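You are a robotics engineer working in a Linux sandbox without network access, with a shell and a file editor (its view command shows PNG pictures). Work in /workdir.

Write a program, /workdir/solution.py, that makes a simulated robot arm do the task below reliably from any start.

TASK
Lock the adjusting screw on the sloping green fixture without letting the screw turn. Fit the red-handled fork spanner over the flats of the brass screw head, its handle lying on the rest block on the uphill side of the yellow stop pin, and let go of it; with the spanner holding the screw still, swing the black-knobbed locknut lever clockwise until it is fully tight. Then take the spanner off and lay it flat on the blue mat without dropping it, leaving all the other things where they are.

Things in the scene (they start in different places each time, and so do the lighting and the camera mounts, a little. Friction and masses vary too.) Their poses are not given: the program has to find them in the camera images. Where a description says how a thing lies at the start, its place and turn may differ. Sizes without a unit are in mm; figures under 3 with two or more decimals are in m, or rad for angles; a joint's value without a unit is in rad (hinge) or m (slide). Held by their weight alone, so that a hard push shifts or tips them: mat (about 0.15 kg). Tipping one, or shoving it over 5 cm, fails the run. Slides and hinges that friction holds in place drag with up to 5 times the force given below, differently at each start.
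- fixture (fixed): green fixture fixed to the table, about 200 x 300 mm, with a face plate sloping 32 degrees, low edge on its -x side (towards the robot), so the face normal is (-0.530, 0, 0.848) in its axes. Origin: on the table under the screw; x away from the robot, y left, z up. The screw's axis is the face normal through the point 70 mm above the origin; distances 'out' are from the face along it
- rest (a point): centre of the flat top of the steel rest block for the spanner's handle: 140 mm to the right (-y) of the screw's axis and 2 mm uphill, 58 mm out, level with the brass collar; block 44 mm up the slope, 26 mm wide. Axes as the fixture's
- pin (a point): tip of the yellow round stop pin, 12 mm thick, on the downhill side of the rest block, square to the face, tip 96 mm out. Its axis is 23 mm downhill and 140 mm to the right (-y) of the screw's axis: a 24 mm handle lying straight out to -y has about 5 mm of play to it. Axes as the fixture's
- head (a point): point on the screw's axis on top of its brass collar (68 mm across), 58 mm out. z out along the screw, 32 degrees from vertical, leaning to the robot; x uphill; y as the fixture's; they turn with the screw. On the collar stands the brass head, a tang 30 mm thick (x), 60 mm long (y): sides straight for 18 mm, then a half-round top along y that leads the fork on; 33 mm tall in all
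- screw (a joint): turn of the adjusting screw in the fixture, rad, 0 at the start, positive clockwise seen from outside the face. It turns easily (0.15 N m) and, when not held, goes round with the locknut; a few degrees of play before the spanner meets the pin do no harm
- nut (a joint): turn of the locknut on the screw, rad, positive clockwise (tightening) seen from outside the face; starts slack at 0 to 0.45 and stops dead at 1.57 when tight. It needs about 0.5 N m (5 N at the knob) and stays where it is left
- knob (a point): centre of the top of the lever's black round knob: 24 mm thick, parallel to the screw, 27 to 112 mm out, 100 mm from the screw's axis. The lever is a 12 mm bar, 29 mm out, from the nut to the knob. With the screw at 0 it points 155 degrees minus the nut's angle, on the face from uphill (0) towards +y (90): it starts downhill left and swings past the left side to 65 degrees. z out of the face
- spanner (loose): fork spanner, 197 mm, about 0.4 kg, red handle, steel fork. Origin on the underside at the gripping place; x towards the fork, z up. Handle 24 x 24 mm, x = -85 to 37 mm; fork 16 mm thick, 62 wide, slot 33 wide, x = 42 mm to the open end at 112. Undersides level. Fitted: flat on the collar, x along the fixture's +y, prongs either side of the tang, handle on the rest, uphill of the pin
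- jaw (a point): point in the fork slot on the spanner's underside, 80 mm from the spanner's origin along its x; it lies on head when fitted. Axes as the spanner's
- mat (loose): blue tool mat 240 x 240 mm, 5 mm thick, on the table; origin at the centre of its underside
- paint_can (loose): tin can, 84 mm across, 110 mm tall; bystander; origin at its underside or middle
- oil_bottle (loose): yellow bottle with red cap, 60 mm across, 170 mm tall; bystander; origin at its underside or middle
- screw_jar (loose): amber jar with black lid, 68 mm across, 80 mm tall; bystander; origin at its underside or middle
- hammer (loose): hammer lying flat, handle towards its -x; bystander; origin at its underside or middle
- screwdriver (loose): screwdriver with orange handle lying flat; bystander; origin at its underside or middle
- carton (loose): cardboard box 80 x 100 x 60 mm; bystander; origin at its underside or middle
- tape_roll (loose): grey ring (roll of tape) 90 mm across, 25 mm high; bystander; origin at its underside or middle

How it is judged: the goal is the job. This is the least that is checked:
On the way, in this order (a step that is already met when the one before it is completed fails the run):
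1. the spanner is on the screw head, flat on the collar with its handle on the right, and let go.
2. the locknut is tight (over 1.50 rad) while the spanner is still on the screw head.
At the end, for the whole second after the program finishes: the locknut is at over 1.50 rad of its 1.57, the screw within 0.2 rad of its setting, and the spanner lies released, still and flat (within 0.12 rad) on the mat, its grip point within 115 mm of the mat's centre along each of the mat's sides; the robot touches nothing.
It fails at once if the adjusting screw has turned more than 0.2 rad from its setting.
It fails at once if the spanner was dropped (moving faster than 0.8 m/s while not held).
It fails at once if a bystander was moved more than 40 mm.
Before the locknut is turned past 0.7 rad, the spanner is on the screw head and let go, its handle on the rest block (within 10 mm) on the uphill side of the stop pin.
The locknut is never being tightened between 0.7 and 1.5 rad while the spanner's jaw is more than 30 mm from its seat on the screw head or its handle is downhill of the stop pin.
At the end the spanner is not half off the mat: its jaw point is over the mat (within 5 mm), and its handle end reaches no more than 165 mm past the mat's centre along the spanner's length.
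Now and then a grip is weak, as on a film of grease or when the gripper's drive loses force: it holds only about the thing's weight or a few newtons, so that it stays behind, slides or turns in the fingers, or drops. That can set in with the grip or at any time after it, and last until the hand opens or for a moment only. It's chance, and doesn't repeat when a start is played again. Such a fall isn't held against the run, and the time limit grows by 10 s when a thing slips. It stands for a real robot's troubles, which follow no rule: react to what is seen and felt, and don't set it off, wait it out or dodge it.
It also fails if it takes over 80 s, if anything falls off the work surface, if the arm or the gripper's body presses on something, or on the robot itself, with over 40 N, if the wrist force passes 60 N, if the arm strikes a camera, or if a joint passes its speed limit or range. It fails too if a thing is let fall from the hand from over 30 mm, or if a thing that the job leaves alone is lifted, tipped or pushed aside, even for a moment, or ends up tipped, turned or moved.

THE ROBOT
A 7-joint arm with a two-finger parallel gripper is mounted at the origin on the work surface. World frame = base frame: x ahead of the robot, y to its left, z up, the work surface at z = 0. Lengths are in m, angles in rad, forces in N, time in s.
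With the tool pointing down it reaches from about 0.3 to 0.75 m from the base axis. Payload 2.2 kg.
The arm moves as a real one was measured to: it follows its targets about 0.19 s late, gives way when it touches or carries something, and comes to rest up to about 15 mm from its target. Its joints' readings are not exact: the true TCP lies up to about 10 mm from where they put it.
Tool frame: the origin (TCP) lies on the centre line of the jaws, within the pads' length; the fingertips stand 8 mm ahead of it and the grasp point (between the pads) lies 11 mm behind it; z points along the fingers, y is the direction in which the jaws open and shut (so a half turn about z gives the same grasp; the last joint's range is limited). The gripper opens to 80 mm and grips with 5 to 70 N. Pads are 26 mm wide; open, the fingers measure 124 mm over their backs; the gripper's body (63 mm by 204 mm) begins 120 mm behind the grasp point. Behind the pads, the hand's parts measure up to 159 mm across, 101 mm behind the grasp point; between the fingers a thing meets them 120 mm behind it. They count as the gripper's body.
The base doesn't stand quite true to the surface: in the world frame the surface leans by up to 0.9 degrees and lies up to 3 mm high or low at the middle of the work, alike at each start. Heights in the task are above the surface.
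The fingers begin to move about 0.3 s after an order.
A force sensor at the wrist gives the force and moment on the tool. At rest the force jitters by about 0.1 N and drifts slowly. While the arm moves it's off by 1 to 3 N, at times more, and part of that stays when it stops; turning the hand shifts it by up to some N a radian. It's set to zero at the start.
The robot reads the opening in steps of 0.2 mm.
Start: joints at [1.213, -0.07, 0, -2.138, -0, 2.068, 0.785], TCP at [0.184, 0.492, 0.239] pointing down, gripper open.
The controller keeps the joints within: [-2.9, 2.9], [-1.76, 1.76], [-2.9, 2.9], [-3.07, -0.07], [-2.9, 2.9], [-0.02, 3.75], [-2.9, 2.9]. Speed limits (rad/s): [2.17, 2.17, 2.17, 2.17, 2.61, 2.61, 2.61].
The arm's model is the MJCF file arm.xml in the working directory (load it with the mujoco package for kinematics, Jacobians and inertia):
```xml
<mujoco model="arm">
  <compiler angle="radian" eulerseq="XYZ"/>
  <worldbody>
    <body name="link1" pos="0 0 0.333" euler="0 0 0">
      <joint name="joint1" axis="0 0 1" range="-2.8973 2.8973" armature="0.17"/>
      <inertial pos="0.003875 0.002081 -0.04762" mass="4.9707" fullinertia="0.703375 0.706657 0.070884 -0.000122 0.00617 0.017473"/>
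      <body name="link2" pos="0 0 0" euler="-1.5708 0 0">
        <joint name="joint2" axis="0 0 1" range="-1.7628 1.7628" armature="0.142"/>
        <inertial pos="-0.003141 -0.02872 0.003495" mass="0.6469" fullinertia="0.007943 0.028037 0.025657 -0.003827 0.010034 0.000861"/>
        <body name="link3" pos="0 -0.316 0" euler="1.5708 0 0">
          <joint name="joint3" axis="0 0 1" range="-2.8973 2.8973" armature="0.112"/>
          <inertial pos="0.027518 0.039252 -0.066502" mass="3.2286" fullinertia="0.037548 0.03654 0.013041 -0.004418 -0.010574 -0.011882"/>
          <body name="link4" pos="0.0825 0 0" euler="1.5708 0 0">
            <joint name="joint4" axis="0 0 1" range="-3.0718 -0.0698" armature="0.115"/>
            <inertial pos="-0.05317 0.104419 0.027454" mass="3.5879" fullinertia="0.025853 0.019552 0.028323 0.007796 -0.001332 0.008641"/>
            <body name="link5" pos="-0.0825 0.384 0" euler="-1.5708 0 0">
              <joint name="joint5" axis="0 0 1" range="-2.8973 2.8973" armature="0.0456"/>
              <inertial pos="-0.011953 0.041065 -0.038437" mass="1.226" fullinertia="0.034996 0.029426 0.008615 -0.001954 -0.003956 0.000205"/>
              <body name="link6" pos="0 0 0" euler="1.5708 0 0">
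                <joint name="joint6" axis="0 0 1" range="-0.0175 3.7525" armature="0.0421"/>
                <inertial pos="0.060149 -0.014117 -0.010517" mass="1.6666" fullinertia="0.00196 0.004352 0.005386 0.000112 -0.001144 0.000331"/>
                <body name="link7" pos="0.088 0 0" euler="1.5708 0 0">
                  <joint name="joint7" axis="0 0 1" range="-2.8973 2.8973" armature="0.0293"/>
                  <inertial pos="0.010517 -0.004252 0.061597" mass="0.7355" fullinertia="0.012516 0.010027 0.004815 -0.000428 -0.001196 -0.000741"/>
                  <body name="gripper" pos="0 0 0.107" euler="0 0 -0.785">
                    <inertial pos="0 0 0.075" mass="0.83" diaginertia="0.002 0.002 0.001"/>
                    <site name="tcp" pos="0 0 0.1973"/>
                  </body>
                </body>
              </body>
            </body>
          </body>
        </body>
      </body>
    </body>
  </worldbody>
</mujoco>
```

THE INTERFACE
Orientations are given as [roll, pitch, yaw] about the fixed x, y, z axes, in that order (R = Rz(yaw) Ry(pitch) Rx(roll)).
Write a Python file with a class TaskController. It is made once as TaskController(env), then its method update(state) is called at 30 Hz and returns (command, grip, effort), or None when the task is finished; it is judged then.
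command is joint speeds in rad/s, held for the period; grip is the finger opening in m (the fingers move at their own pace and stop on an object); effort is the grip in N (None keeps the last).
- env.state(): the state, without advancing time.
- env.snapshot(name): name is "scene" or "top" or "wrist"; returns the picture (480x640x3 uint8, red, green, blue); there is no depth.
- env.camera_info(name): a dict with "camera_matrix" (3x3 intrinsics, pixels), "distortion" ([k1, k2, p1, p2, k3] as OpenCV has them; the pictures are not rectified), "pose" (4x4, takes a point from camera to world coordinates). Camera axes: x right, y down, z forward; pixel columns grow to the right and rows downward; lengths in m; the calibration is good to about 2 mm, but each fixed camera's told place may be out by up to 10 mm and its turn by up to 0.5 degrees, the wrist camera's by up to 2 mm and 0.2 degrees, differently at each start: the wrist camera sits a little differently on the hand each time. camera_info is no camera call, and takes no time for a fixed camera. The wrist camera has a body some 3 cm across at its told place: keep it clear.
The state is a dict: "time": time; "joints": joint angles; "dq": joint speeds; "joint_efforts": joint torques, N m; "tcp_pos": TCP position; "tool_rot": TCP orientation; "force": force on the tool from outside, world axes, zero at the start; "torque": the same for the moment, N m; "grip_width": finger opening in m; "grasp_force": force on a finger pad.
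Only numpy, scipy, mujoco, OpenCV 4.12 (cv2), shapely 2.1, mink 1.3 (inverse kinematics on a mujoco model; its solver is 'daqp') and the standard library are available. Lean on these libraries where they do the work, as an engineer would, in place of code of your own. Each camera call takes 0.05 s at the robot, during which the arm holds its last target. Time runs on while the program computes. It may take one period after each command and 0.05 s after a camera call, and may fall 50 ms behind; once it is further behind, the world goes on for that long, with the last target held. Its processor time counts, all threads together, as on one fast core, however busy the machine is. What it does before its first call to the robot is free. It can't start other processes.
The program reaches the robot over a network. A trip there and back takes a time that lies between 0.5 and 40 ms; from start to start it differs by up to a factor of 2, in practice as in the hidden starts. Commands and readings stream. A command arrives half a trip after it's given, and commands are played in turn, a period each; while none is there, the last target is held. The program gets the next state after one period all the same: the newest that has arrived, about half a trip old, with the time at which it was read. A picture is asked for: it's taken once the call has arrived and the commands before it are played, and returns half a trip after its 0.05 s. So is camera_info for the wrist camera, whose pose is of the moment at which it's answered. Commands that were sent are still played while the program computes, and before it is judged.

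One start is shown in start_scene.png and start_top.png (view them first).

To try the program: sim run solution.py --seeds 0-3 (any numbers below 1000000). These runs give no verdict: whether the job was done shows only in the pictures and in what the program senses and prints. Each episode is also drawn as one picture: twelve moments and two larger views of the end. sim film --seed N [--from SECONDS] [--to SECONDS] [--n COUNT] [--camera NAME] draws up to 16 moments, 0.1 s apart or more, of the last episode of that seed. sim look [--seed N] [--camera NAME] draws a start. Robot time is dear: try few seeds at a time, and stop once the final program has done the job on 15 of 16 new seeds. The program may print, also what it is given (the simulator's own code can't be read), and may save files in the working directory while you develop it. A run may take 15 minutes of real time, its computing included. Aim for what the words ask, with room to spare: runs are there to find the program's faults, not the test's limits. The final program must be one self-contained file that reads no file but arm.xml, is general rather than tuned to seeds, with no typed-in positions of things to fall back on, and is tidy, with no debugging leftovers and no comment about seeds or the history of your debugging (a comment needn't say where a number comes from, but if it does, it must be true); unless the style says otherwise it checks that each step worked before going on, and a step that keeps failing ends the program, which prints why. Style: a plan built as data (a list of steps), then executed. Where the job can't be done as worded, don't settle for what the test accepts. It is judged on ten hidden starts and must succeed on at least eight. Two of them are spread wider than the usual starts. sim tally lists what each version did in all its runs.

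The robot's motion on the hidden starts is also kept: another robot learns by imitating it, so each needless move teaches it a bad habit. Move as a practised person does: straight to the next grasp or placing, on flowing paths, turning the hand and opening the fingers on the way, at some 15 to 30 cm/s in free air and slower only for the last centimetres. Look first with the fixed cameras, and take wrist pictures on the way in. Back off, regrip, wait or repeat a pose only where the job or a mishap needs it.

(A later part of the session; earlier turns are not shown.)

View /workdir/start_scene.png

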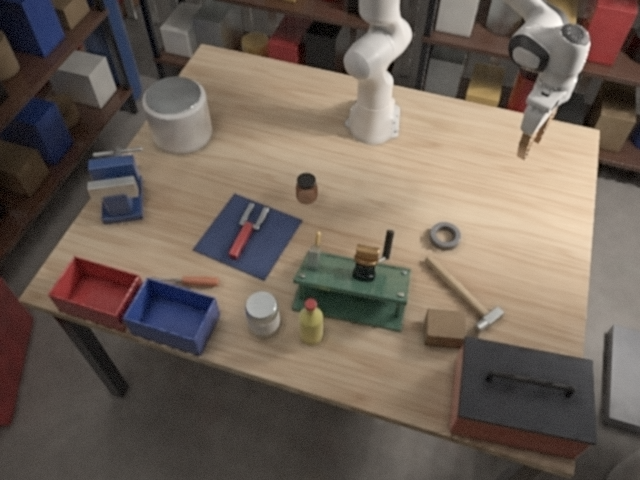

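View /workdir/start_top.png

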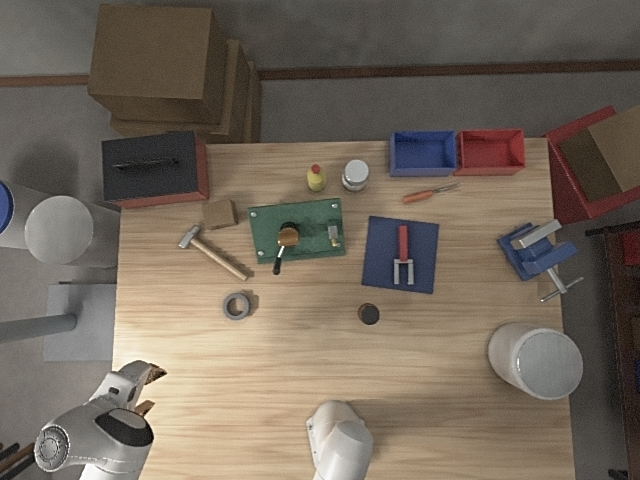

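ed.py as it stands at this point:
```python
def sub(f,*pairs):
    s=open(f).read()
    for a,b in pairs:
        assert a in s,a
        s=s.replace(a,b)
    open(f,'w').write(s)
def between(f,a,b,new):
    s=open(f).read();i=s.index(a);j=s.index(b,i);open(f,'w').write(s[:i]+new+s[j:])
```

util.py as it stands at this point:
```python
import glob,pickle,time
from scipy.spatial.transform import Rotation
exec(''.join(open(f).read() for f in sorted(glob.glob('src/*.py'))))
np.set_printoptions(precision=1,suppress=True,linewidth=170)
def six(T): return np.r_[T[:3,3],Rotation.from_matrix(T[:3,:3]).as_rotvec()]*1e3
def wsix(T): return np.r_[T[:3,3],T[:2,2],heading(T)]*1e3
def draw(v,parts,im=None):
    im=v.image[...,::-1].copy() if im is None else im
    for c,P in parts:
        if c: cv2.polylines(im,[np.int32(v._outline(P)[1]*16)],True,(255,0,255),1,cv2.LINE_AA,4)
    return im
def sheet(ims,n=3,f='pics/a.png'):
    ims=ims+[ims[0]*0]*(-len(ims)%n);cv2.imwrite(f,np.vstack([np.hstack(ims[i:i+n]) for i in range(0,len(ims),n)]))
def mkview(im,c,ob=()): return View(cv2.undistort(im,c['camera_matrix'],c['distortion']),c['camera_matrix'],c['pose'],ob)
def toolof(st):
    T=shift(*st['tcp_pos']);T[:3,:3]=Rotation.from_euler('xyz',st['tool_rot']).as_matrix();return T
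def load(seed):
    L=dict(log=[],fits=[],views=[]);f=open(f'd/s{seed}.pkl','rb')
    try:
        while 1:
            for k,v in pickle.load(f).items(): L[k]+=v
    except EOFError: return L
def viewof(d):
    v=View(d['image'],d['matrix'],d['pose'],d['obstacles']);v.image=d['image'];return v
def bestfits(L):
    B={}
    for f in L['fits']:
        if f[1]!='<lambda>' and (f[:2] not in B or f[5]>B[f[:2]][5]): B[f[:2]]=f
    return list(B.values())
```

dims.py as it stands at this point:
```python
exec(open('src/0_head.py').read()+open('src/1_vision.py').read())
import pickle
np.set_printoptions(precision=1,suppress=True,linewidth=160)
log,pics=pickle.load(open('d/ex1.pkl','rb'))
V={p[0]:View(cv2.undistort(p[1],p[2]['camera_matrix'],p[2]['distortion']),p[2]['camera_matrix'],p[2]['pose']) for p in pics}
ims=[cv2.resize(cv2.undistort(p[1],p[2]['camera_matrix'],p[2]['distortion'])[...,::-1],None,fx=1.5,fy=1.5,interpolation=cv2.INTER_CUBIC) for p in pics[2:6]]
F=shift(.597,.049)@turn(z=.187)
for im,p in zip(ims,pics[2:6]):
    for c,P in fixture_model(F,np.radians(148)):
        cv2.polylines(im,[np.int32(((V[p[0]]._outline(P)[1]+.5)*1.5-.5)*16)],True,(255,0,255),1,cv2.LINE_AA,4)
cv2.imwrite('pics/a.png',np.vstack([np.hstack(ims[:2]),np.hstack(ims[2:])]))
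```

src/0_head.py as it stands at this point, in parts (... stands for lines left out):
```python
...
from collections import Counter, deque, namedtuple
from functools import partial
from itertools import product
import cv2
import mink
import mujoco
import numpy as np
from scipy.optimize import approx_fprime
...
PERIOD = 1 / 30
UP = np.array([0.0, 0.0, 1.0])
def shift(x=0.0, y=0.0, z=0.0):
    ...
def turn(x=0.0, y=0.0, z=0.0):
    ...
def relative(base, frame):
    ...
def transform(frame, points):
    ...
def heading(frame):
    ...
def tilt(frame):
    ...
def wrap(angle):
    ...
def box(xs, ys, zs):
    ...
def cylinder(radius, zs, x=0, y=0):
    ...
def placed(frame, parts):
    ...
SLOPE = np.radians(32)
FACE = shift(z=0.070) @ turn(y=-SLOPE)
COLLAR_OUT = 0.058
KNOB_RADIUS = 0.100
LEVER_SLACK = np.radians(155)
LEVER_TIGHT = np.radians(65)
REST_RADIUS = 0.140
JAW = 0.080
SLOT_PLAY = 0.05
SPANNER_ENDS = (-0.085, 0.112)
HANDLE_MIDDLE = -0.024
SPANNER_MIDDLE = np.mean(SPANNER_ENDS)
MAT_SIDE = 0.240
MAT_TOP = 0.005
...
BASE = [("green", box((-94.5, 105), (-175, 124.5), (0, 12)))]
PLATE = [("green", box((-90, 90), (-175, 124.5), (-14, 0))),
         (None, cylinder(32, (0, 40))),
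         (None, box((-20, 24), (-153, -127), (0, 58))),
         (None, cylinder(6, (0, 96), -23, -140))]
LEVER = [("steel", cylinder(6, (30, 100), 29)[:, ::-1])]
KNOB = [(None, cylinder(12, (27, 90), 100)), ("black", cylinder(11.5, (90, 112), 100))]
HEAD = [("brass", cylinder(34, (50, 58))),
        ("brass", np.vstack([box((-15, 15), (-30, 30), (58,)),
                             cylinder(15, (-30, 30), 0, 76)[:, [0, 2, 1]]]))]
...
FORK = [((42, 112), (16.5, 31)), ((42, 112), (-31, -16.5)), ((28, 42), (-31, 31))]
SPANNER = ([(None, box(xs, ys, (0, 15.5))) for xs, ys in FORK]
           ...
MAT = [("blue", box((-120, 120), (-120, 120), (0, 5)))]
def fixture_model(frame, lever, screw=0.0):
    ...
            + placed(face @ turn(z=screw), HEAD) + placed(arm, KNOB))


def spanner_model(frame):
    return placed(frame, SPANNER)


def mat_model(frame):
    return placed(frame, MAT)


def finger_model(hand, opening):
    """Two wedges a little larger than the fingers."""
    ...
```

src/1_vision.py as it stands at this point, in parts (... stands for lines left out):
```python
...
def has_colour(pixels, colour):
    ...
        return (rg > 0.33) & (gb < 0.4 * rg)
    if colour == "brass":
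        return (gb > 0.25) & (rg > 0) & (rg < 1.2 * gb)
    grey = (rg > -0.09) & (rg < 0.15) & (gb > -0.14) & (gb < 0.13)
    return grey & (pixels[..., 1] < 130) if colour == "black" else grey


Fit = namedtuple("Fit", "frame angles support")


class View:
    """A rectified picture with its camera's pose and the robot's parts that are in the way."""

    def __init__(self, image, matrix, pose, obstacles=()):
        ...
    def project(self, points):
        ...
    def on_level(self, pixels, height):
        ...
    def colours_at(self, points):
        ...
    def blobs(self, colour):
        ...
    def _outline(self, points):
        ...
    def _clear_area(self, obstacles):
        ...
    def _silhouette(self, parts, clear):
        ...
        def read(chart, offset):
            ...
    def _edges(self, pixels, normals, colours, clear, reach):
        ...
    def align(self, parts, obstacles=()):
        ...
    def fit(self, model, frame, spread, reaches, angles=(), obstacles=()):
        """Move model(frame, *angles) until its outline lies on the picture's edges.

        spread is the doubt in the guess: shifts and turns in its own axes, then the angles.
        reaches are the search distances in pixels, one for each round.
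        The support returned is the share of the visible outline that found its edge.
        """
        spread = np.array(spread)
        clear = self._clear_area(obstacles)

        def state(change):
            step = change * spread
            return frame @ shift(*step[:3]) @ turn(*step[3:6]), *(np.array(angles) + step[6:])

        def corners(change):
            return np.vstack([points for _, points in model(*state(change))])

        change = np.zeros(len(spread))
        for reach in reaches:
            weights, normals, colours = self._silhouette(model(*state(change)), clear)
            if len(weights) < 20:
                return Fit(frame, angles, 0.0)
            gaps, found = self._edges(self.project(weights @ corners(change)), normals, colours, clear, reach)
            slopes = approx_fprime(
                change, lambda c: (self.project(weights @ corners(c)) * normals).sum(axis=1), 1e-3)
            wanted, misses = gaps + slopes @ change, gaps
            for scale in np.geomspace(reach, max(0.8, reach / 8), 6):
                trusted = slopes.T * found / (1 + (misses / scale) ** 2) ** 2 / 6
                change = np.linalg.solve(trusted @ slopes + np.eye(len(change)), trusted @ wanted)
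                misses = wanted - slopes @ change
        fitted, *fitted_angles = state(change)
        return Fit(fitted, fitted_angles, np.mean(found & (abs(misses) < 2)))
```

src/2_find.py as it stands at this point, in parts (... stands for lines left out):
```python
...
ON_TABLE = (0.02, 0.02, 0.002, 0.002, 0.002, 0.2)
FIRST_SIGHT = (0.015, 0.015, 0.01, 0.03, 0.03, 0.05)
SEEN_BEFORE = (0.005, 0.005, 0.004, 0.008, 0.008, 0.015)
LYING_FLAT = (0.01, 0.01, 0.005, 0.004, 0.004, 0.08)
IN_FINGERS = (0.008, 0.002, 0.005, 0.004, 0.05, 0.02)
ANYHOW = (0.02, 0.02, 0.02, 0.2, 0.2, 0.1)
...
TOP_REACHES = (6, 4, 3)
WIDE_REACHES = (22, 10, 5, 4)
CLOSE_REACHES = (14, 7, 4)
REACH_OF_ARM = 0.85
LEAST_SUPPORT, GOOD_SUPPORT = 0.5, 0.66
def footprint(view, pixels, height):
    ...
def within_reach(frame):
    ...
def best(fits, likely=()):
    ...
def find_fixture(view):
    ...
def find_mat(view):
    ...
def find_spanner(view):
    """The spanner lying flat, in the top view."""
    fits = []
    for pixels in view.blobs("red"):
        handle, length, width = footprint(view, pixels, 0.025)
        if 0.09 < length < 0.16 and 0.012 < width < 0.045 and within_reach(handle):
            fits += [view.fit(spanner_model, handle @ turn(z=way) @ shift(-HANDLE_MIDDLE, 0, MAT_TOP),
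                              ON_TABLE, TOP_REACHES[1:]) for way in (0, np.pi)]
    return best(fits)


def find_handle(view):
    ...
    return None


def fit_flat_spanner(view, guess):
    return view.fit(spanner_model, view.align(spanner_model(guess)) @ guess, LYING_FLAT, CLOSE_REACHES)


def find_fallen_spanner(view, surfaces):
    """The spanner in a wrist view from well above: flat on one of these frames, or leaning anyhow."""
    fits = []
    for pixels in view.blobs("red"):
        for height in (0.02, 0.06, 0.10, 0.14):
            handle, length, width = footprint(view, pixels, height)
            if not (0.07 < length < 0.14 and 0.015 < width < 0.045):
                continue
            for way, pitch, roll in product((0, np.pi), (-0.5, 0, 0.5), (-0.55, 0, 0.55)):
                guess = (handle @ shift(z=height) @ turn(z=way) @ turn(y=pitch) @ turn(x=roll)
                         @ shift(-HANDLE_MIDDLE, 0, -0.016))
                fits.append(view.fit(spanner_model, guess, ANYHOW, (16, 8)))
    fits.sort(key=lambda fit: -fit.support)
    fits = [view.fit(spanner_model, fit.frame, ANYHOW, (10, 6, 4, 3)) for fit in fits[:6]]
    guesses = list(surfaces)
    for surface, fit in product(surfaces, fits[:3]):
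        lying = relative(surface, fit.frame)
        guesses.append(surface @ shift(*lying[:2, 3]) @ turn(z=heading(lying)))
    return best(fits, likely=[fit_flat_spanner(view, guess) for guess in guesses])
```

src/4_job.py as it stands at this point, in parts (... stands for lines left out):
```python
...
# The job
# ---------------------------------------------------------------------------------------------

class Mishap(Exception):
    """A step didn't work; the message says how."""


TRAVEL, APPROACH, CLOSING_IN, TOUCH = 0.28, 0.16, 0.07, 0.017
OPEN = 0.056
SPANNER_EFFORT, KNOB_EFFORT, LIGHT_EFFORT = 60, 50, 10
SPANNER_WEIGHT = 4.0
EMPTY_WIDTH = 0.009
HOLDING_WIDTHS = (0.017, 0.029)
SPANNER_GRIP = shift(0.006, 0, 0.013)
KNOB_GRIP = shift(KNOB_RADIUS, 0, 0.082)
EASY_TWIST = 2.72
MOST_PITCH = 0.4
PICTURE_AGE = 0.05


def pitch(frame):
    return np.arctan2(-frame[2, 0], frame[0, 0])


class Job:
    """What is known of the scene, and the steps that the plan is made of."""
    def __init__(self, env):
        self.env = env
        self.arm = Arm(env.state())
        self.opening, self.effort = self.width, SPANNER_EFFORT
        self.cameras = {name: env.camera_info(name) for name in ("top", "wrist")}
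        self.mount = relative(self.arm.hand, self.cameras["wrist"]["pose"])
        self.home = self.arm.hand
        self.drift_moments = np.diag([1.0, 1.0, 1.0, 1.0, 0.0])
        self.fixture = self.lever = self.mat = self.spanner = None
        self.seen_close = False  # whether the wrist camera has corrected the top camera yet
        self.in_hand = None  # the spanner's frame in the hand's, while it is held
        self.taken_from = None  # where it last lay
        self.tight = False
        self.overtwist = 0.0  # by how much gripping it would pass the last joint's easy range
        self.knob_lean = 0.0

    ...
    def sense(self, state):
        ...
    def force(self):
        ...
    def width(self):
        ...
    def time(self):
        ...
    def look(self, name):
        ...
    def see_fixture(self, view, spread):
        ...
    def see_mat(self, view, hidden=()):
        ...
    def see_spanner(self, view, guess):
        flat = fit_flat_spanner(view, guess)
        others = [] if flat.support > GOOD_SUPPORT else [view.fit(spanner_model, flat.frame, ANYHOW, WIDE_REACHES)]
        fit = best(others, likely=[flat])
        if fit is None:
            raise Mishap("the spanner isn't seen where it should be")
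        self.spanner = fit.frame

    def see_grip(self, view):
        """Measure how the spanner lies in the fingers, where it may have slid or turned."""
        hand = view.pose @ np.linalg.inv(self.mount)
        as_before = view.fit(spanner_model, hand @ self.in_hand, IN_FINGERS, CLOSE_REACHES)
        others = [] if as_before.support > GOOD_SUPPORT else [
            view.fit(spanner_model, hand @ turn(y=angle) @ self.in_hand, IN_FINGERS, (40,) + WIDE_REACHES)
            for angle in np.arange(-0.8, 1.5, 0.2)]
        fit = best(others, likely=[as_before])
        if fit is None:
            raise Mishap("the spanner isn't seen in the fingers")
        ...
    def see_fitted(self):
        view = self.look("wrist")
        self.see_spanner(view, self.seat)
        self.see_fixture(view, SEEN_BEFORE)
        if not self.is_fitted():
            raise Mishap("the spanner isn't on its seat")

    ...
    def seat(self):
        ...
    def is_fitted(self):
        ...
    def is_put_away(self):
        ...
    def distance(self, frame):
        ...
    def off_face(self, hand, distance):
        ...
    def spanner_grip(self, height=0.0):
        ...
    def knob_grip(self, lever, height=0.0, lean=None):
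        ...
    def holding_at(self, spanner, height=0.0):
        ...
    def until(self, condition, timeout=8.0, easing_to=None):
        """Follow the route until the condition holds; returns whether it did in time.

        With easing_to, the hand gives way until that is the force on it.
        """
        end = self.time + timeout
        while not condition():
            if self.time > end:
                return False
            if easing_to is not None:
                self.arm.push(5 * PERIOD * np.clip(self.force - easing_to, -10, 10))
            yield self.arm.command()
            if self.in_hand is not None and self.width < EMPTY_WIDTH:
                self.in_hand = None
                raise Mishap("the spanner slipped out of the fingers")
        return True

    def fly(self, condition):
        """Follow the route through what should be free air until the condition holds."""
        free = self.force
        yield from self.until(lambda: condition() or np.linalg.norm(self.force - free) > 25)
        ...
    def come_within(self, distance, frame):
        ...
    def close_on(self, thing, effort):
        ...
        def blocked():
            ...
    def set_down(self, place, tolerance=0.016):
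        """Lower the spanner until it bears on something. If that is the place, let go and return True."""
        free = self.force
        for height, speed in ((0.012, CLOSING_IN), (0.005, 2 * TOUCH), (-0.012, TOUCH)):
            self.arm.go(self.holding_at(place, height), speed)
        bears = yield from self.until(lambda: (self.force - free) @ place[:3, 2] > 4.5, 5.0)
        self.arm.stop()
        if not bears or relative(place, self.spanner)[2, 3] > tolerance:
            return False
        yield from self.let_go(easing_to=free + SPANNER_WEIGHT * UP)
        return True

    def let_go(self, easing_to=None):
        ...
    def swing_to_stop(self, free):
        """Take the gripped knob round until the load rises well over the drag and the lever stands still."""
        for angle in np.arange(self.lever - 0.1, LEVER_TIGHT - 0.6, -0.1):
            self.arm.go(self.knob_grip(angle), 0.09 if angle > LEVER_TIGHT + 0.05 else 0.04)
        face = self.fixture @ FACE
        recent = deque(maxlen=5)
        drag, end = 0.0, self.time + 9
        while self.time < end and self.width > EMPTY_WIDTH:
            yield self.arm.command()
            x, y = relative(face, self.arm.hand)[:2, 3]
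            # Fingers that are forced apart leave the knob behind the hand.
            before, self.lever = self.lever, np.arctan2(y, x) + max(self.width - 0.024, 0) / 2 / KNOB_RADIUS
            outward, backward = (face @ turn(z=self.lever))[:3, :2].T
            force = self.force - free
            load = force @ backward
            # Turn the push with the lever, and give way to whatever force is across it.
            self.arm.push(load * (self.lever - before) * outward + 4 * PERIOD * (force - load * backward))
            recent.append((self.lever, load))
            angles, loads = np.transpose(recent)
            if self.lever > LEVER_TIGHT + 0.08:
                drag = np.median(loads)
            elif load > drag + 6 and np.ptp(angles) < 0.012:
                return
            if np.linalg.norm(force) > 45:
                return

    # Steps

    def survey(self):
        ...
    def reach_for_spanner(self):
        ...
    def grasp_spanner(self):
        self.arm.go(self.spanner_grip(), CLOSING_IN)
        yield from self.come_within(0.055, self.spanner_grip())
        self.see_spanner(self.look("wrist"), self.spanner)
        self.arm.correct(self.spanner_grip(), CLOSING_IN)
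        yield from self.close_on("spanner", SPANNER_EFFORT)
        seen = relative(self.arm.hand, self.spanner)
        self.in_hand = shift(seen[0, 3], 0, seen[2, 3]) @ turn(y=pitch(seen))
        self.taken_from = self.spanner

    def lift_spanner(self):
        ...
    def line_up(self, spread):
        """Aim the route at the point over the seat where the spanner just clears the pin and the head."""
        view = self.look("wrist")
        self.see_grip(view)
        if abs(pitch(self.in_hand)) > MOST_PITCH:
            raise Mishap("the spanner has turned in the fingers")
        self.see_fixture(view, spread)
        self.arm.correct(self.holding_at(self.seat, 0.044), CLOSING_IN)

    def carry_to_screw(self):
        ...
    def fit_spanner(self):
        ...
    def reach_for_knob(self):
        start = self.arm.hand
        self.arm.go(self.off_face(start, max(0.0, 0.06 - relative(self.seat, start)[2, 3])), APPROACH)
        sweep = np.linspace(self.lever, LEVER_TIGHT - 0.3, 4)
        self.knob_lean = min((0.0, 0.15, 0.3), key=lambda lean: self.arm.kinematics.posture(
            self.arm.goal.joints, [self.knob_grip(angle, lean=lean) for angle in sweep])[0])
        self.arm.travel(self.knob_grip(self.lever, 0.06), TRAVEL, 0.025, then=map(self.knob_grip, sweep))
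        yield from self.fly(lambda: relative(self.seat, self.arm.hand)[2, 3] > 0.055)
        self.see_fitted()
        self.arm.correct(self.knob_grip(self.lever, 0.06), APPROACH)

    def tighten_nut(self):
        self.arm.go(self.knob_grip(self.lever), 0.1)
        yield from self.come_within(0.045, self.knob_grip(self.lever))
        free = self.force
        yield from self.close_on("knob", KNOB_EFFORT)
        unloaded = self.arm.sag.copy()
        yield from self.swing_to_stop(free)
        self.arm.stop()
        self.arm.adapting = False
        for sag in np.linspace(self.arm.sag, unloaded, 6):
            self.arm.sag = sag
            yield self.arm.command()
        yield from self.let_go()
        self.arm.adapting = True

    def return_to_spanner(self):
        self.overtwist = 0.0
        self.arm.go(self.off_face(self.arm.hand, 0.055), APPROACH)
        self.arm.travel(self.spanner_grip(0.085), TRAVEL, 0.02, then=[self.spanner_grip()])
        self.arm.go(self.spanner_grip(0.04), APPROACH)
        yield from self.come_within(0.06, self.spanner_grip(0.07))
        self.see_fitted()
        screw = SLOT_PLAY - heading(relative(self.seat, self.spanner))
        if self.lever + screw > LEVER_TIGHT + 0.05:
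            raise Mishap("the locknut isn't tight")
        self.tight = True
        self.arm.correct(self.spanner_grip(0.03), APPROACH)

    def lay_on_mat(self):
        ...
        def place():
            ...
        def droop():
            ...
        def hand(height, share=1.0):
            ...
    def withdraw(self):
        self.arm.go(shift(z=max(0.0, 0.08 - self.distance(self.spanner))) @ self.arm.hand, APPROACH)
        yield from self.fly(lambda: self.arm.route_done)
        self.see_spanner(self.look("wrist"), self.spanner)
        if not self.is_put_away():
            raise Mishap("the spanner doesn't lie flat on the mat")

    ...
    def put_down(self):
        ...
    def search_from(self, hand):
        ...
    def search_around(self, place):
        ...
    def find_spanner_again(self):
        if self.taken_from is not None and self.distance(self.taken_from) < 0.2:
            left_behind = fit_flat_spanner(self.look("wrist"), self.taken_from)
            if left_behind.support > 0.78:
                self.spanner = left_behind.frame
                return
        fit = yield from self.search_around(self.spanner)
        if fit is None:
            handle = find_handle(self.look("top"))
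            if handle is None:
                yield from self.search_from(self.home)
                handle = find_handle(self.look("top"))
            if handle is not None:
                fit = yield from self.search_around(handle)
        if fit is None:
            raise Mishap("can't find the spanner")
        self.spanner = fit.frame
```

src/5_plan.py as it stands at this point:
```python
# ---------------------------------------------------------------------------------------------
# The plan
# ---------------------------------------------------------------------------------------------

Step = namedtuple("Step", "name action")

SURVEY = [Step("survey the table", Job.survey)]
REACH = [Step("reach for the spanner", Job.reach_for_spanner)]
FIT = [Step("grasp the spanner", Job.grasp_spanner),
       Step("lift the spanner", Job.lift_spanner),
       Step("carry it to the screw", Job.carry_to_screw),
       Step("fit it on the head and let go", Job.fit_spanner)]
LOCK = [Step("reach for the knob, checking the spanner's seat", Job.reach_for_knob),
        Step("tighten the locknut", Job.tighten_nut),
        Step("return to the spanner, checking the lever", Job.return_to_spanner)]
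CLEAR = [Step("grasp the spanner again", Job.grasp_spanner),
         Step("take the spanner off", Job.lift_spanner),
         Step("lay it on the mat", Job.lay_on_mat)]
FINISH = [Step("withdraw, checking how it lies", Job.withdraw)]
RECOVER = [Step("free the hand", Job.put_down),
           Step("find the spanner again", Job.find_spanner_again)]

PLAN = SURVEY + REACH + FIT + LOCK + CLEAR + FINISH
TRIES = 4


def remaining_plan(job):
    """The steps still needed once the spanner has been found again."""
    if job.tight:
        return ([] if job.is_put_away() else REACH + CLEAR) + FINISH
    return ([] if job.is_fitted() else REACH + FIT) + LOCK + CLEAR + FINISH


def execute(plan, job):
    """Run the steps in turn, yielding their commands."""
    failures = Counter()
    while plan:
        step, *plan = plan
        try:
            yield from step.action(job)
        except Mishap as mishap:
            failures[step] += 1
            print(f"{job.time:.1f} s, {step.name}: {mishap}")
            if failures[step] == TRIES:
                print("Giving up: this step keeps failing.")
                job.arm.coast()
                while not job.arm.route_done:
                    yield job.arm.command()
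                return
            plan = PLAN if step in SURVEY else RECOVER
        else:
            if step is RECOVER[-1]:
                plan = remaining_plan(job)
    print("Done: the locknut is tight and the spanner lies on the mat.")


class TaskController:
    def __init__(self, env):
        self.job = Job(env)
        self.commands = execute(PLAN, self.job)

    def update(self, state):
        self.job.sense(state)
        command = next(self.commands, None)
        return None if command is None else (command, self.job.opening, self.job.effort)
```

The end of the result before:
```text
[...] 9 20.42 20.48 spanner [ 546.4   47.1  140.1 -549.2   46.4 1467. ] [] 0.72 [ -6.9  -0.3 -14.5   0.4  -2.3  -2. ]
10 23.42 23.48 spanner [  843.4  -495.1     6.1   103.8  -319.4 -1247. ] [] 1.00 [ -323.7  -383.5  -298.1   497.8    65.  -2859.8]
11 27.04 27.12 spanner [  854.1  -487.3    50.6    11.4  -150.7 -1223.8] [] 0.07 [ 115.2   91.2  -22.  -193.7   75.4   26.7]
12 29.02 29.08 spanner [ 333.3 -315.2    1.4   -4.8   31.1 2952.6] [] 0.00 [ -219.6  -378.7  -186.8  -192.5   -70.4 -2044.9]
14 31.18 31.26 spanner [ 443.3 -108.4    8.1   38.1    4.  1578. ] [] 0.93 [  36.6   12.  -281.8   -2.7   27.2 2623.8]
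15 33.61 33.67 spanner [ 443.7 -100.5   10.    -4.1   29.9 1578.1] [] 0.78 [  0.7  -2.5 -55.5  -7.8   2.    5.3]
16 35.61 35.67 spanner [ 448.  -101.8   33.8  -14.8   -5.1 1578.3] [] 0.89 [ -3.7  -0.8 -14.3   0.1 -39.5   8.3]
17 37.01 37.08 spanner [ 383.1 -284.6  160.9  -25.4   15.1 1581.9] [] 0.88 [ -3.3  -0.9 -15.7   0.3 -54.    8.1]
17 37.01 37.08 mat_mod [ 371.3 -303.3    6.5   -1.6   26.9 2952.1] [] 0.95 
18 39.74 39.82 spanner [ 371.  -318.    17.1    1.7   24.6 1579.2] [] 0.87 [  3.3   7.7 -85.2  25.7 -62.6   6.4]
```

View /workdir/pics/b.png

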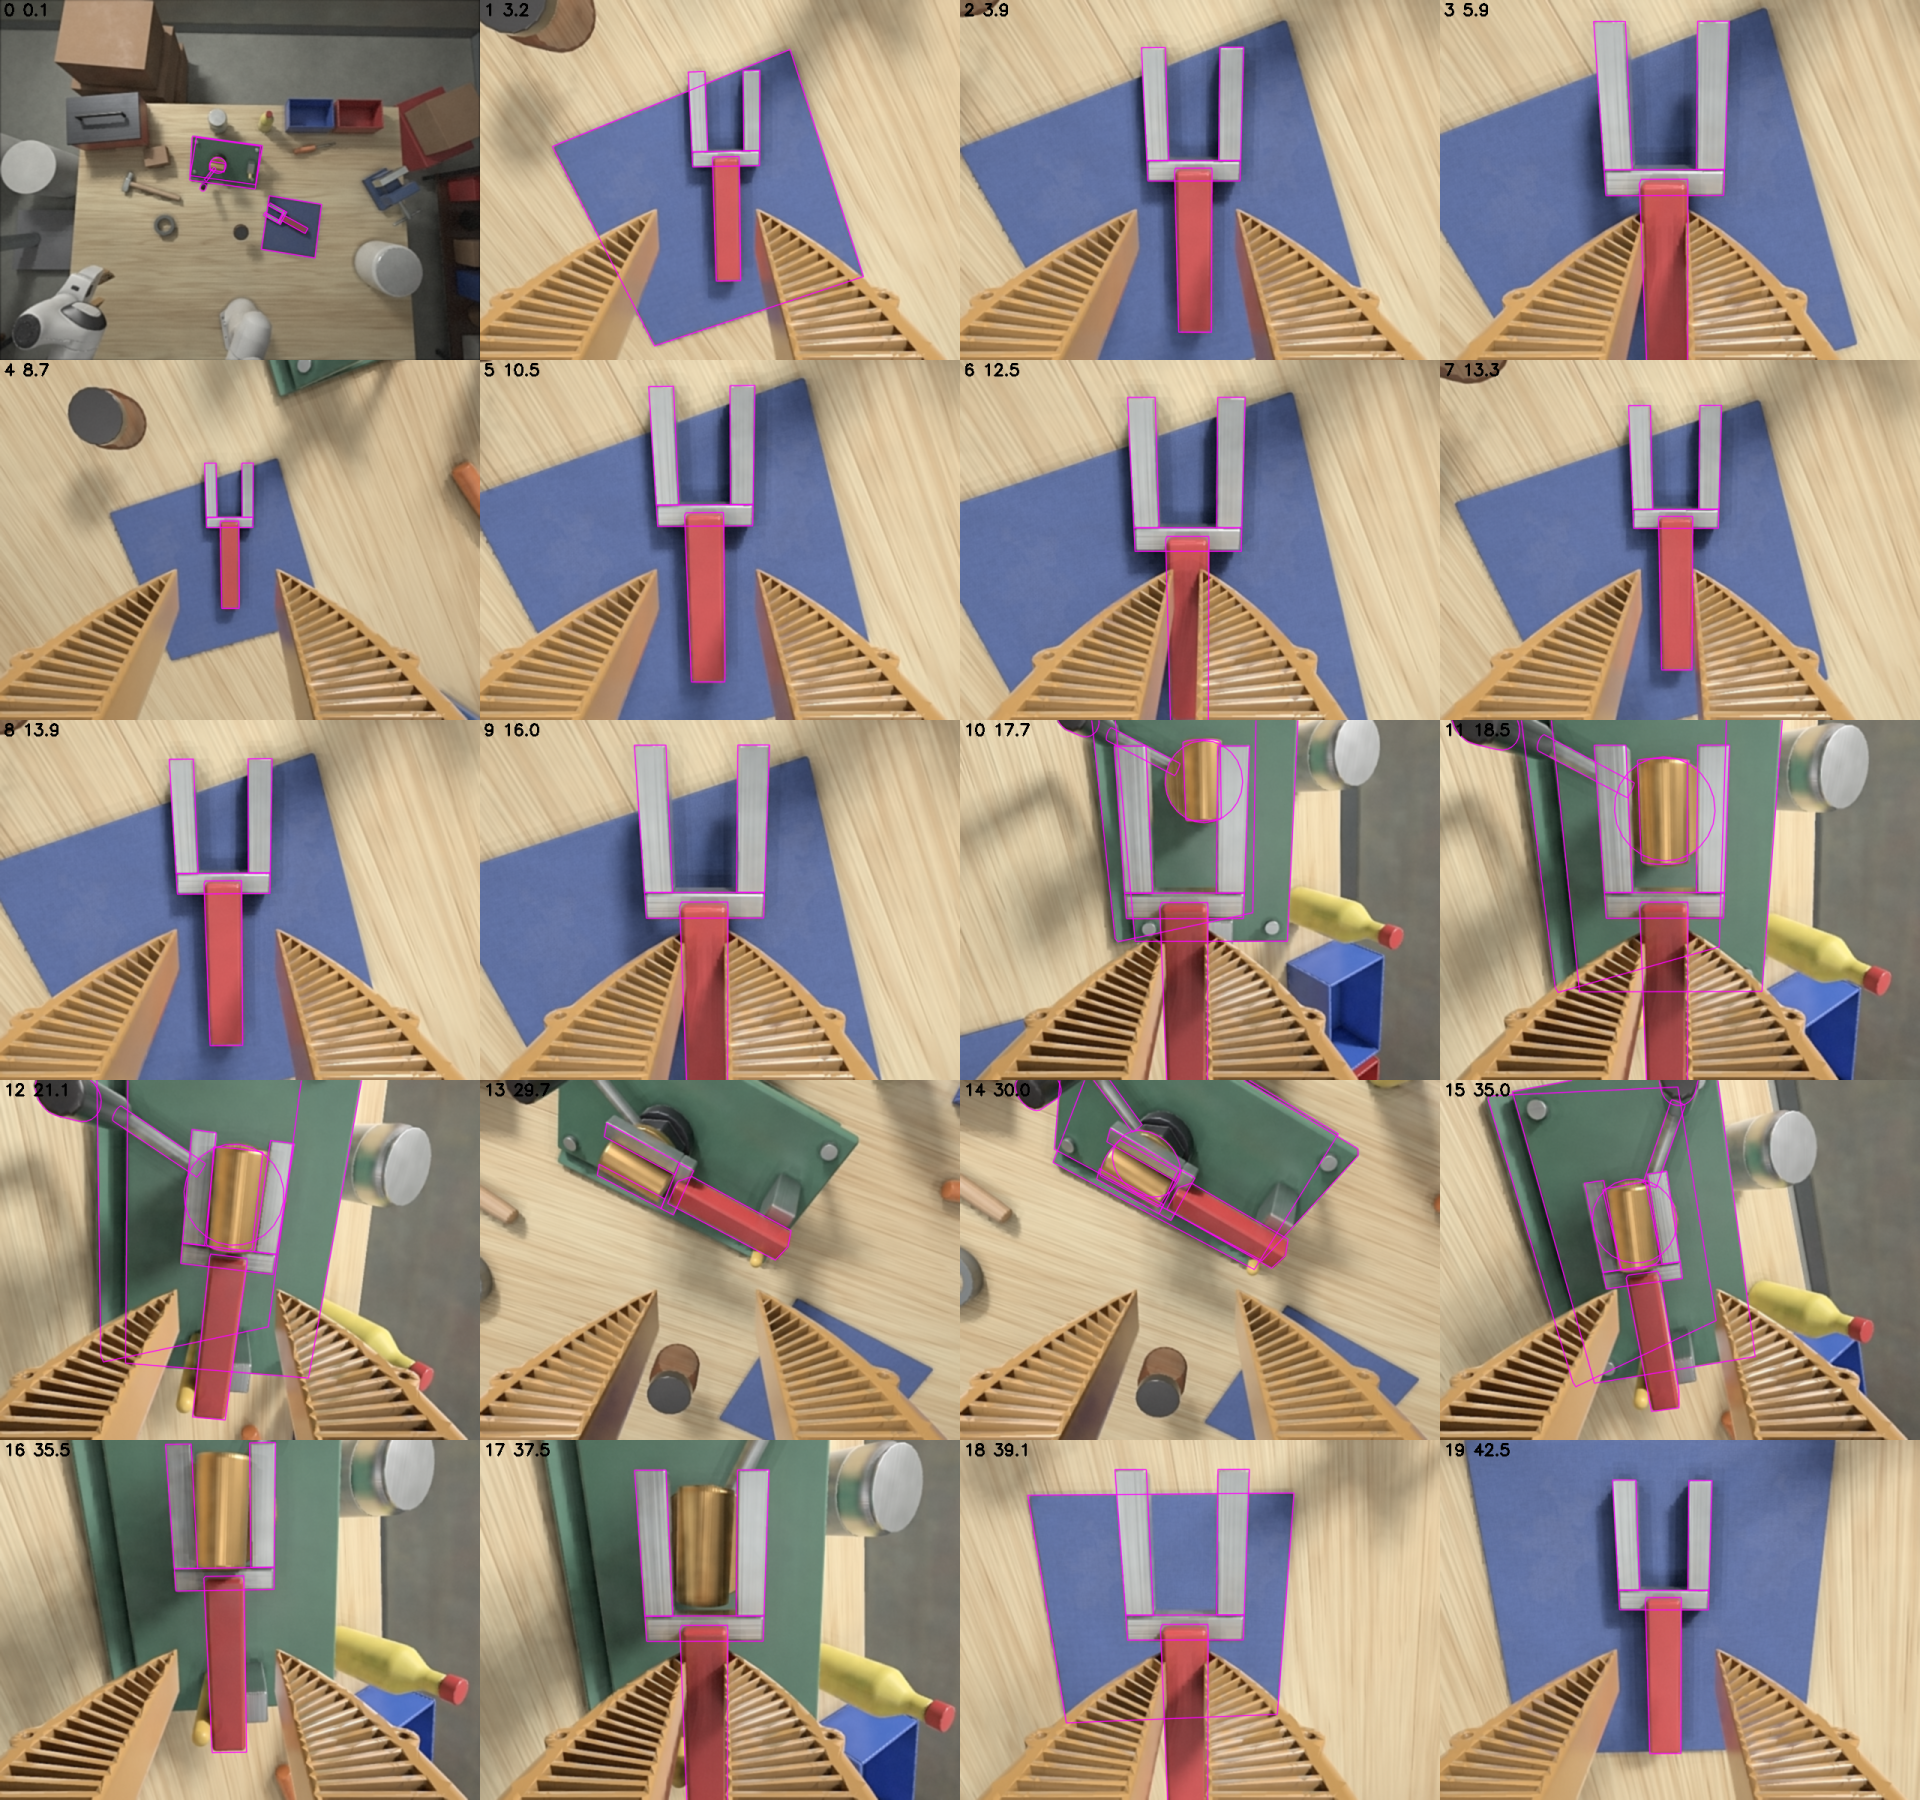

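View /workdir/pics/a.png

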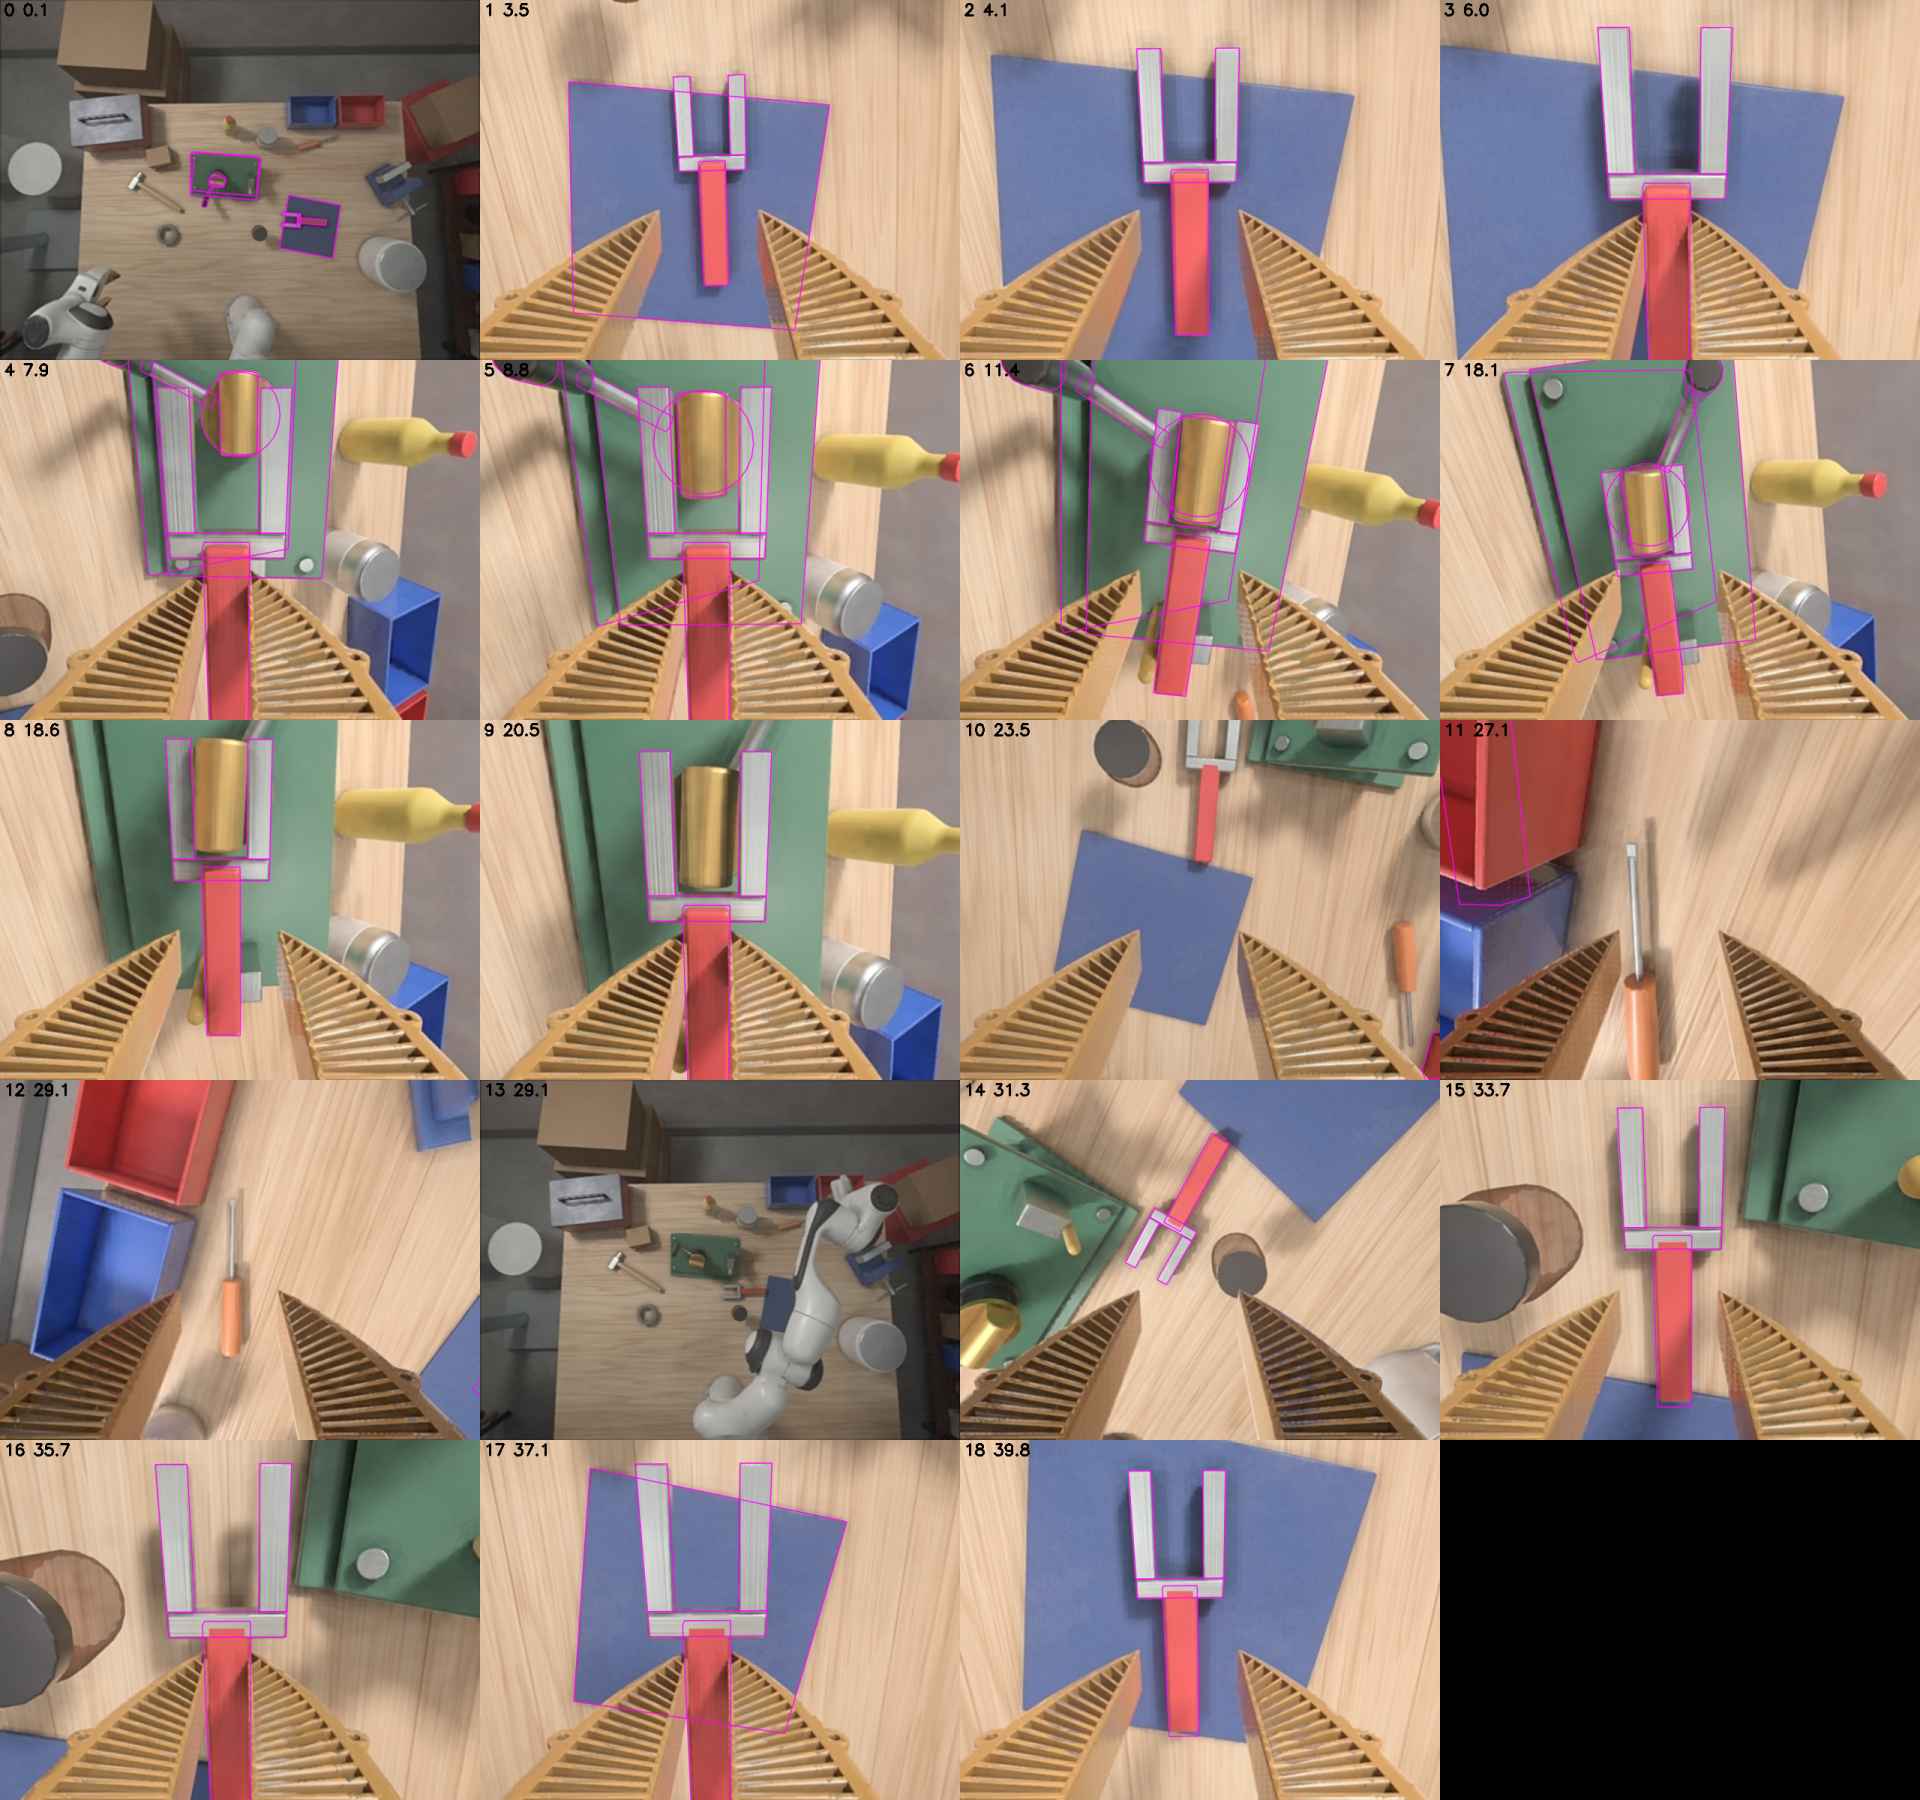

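```bash
cd /workdir; python - <<'E'
from ed import *
sub('src/0_head.py',('MAT = [(','''OVERTURNED = ([(None, box(xs, ys, (8, 23.5))) for xs, ys in FORK]
              + [("steel", box(xs, ys, (23.5,))) for xs, ys in FORK]
              + [("red", np.vstack([box((-85, 26), (-12, 12), (0,)), box((-85, 33), (-12, 12), (24,))]))])
MAT = [('''),('def mat_model','''def overturned_model(frame):
    """The spanner lying on its back."""
    return placed(frame, OVERTURNED)


def mat_model'''))
sub('src/1_vision.py',('"frame angles support"','"frame angles support points"'),('Fit(frame, angles, 0.0)','Fit(frame, angles, 0.0, 0)'),('(abs(misses) < 2)))','(abs(misses) < 2)), len(found))'),
('The support returned is the share of the visible outline that found its edge.','The support returned is the share of the outline\'s visible points that found their edge.'))
sub('src/2_find.py',('''            if not (0.07 < length < 0.14 and 0.015 < width < 0.045):''','''            if not (0.07 < length < 0.14 and 0.015 < width < 0.045 and within_reach(handle)):'''),
('''    fits.sort(key=lambda fit: -fit.support)
''','''    fits = sorted(well_in_view(fits), key=lambda fit: -fit.support)
'''),('best(fits, likely=[fit_flat_spanner(view, guess) for guess in guesses])','best(well_in_view(fits), likely=well_in_view(fit_flat_spanner(view, guess) for guess in guesses))'),
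('def find_fallen_spanner','''def well_in_view(fits):
    return [fit for fit in fits if fit.points > 140]


def find_fallen_spanner'''))
f='src/4_job.py'
s=open(f).read().replace('taken_from','rested');open(f,'w').write(s)
sub(f,('''TRAVEL, APPROACH''','''class DeadEnd(Mishap):
    """A mishap that another try can't put right."""


TRAVEL, APPROACH'''),
('        self.tight = False\n','        self.has_fallen = self.overturned = self.tight = False\n'),
('''        yield from self.let_go(easing_to''','''        self.rested = self.spanner
        yield from self.let_go(easing_to'''),
('''        self.see_spanner(self.look("wrist"), self.spanner)
        self.arm.correct(self.spanner_grip(), CLOSING_IN)
''','''        view = self.look("wrist")
        fit = self.see_spanner(view, self.spanner)
        if self.has_fallen:
            self.see_which_side_up(view, fit)
        self.arm.correct(self.spanner_grip(), CLOSING_IN)
'''),
('''        self.spanner = fit.frame

    def see_grip''','''        self.spanner = fit.frame

    def see_which_side_up(self, view):
        upright, overturned = (view.fit(model, self.spanner, FIRST_SIGHT, CLOSE_REACHES)
                               for model in (spanner_model, overturned_model))
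        self.overturned = overturned.support > upright.support + 0.03
        if self.overturned:
            self.spanner = overturned.frame
            if not self.tight:
                raise DeadEnd("the spanner has fallen on its back and can't be fitted flat")

    def see_grip'''),('fit = self.see_spanner(view, self.spanner)','self.see_spanner(view, self.spanner)'),('self.see_which_side_up(view, fit)','self.see_which_side_up(view)'),
('''        fit = yield from self.search_around(self.spanner)
''','''        self.has_fallen = True
        fit = yield from self.search_around(self.spanner)
'''),('if left_behind.support > 0.78:','if well_in_view([left_behind]) and left_behind.support > 0.75:'),
('''        """Take the gripped knob round until the load rises well over the drag and the lever stands still."""''','''        """Take the gripped knob round until it stands still under load; returns whether the grip held."""'''),
('while self.time < end and self.width > EMPTY_WIDTH:','while self.time < end and EMPTY_WIDTH < self.width < HOLDING_WIDTHS[1]:'),
('''            # Fingers that are forced apart leave the knob behind the hand.
            before, self.lever = self.lever, np.arctan2(y, x) + max(self.width - 0.024, 0) / 2 / KNOB_RADIUS
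''','''            before, self.lever = self.lever, np.arctan2(y, x)
'''),('''0.012:
                return
            if np.linalg.norm(force) > 45:
                return
''','''0.012:
                return True
            if np.linalg.norm(force) > 42:
                return True
        return False
'''),
('''        start = self.arm.hand
        self.arm.go(self.off_face(start, max(0.0, 0.06 - relative(self.seat, start)[2, 3])), APPROACH)
''','''        over_seat = self.seat @ shift(z=0.08)
        if self.distance(over_seat) > 0.1:
            self.arm.travel(over_seat, TRAVEL, 0.02, then=[])
            yield from self.come_within(0.03, over_seat)
        start = self.arm.goal.hand
        self.arm.go(self.off_face(start, max(0.0, 0.06 - relative(self.seat, start)[2, 3])), APPROACH)
'''))
between(f,'        yield from self.close_on("knob"','    def return_to_spanner','''        for _ in range(TRIES):
            yield from self.close_on("knob", KNOB_EFFORT)
            unloaded = self.arm.sag.copy()
            held = yield from self.swing_to_stop(free)
            yield from self.arm.relax(unloaded)
            yield from self.let_go()
            self.arm.adapting = True
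            if held:
                return
            print(f"{self.time:.1f} s: the grip on the knob gave way")
            yield from self.until(lambda: self.width > OPEN - 0.005, 1.0, easing_to=free)
        raise Mishap("the fingers don't hold the knob")

''')
sub(f,('PICTURE_AGE = 0.05\n','PICTURE_AGE = 0.05\nTRIES = 4\n'))
sub('src/3_arm.py',('    def push(','''    def relax(self, sag):
        """Stop, and yield the commands that ease off the push. The sag stays as given until adapting is set."""
        self.stop()
        self.adapting = False
        for self.sag in np.linspace(self.sag, sag, 6):
            yield self.command()

    def push('''),('        for self.sag in np.linspace(self.sag, sag, 6):\n','        for eased in np.linspace(self.sag, sag, 6):\n            self.sag = eased\n'))
sub('src/5_plan.py',('TRIES = 4\n',''),('''            if failures[step] == TRIES:
                print("Giving up: this step keeps failing.")''','''            if failures[step] == TRIES or isinstance(mishap, DeadEnd):
                print("Giving up: this step can't be done.")'''),
('''    print("Done: the locknut is tight and the spanner lies on the mat.")''','''    print("The locknut is tight and the spanner lies on the mat" + (", but on its back." if job.overturned else "."))'''))
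E
cat > t2.py <<'E'
from util import *
for s,ks in ((13,(2,8,15,18)),(12,(2,5,8,16)),(9,(2,8)),(10,(2,8))):
    L=load(s);B={f[:2]:f for f in bestfits(L)}
    for k in ks:
        v=viewof(L['views'][k]);print(s,k,[(round(float(r.support),2),r.points) for r in [v.fit(m,B[k,'spanner_model'][3],FIRST_SIGHT,CLOSE_REACHES) for m in (spanner_model,overturned_model)]])
for s,ks in ((13,(10,12,14)),(12,(4,13))):
    L=load(s);l=L['log'][-1];F=l['fixture']@FACE
    for k in ks:
        t=time.time();r=find_fallen_spanner(viewof(L['views'][k]),[l['mat'],F@shift(0,-.08,.058)@turn(z=np.pi/2),F]);print(s,k,r and (wsix(r.frame),r.support.round(2),r.points),round(time.time()-t,2))
E
OPENBLAS_NUM_THREADS=1 python t2.py; time sim look --seed 100 --camera top
```

```text
13 2 [(0.96, 374), (0.91, 375)]
13 8 [(0.8, 385), (0.75, 387)]
13 15 [(0.92, 384), (0.95, 376)]
13 18 [(0.91, 360), (0.95, 355)]
12 2 [(0.97, 371), (0.92, 365)]
12 5 [(0.97, 383), (0.93, 384)]
12 8 [(0.97, 376), (0.93, 377)]
12 16 [(0.88, 368), (0.87, 379)]
9 2 [(0.95, 373), (0.87, 375)]
9 8 [(0.8, 377), (0.75, 380)]
10 2 [(0.95, 375), (0.91, 377)]
10 8 [(0.91, 379), (0.87, 381)]
13 10 (array([ 442.8, -109.3,    1.5,   -1.6,   26.8, 1572.6]), np.float64(0.91), 199) 0.32
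13 12 None 0.02
13 14 (array([ 443.5, -108. ,    5.2,   -1.1,   26.5, 1574.7]), np.float64(0.9), 224) 0.31
12 4 (array([ 413.8, -214.8,    8.7,   -2.5,   21.1, 1110.9]), np.float64(0.98), 219) 0.31
12 13 (array([ 632.6,   25.8,  117.2, -542.6,   84.6, 1416.8]), np.float64(0.65), 234) 0.17
picture: /workdir/pics/look_1.png

real	0m1.378s
user	0m0.020s
sys	0m0.004s
```

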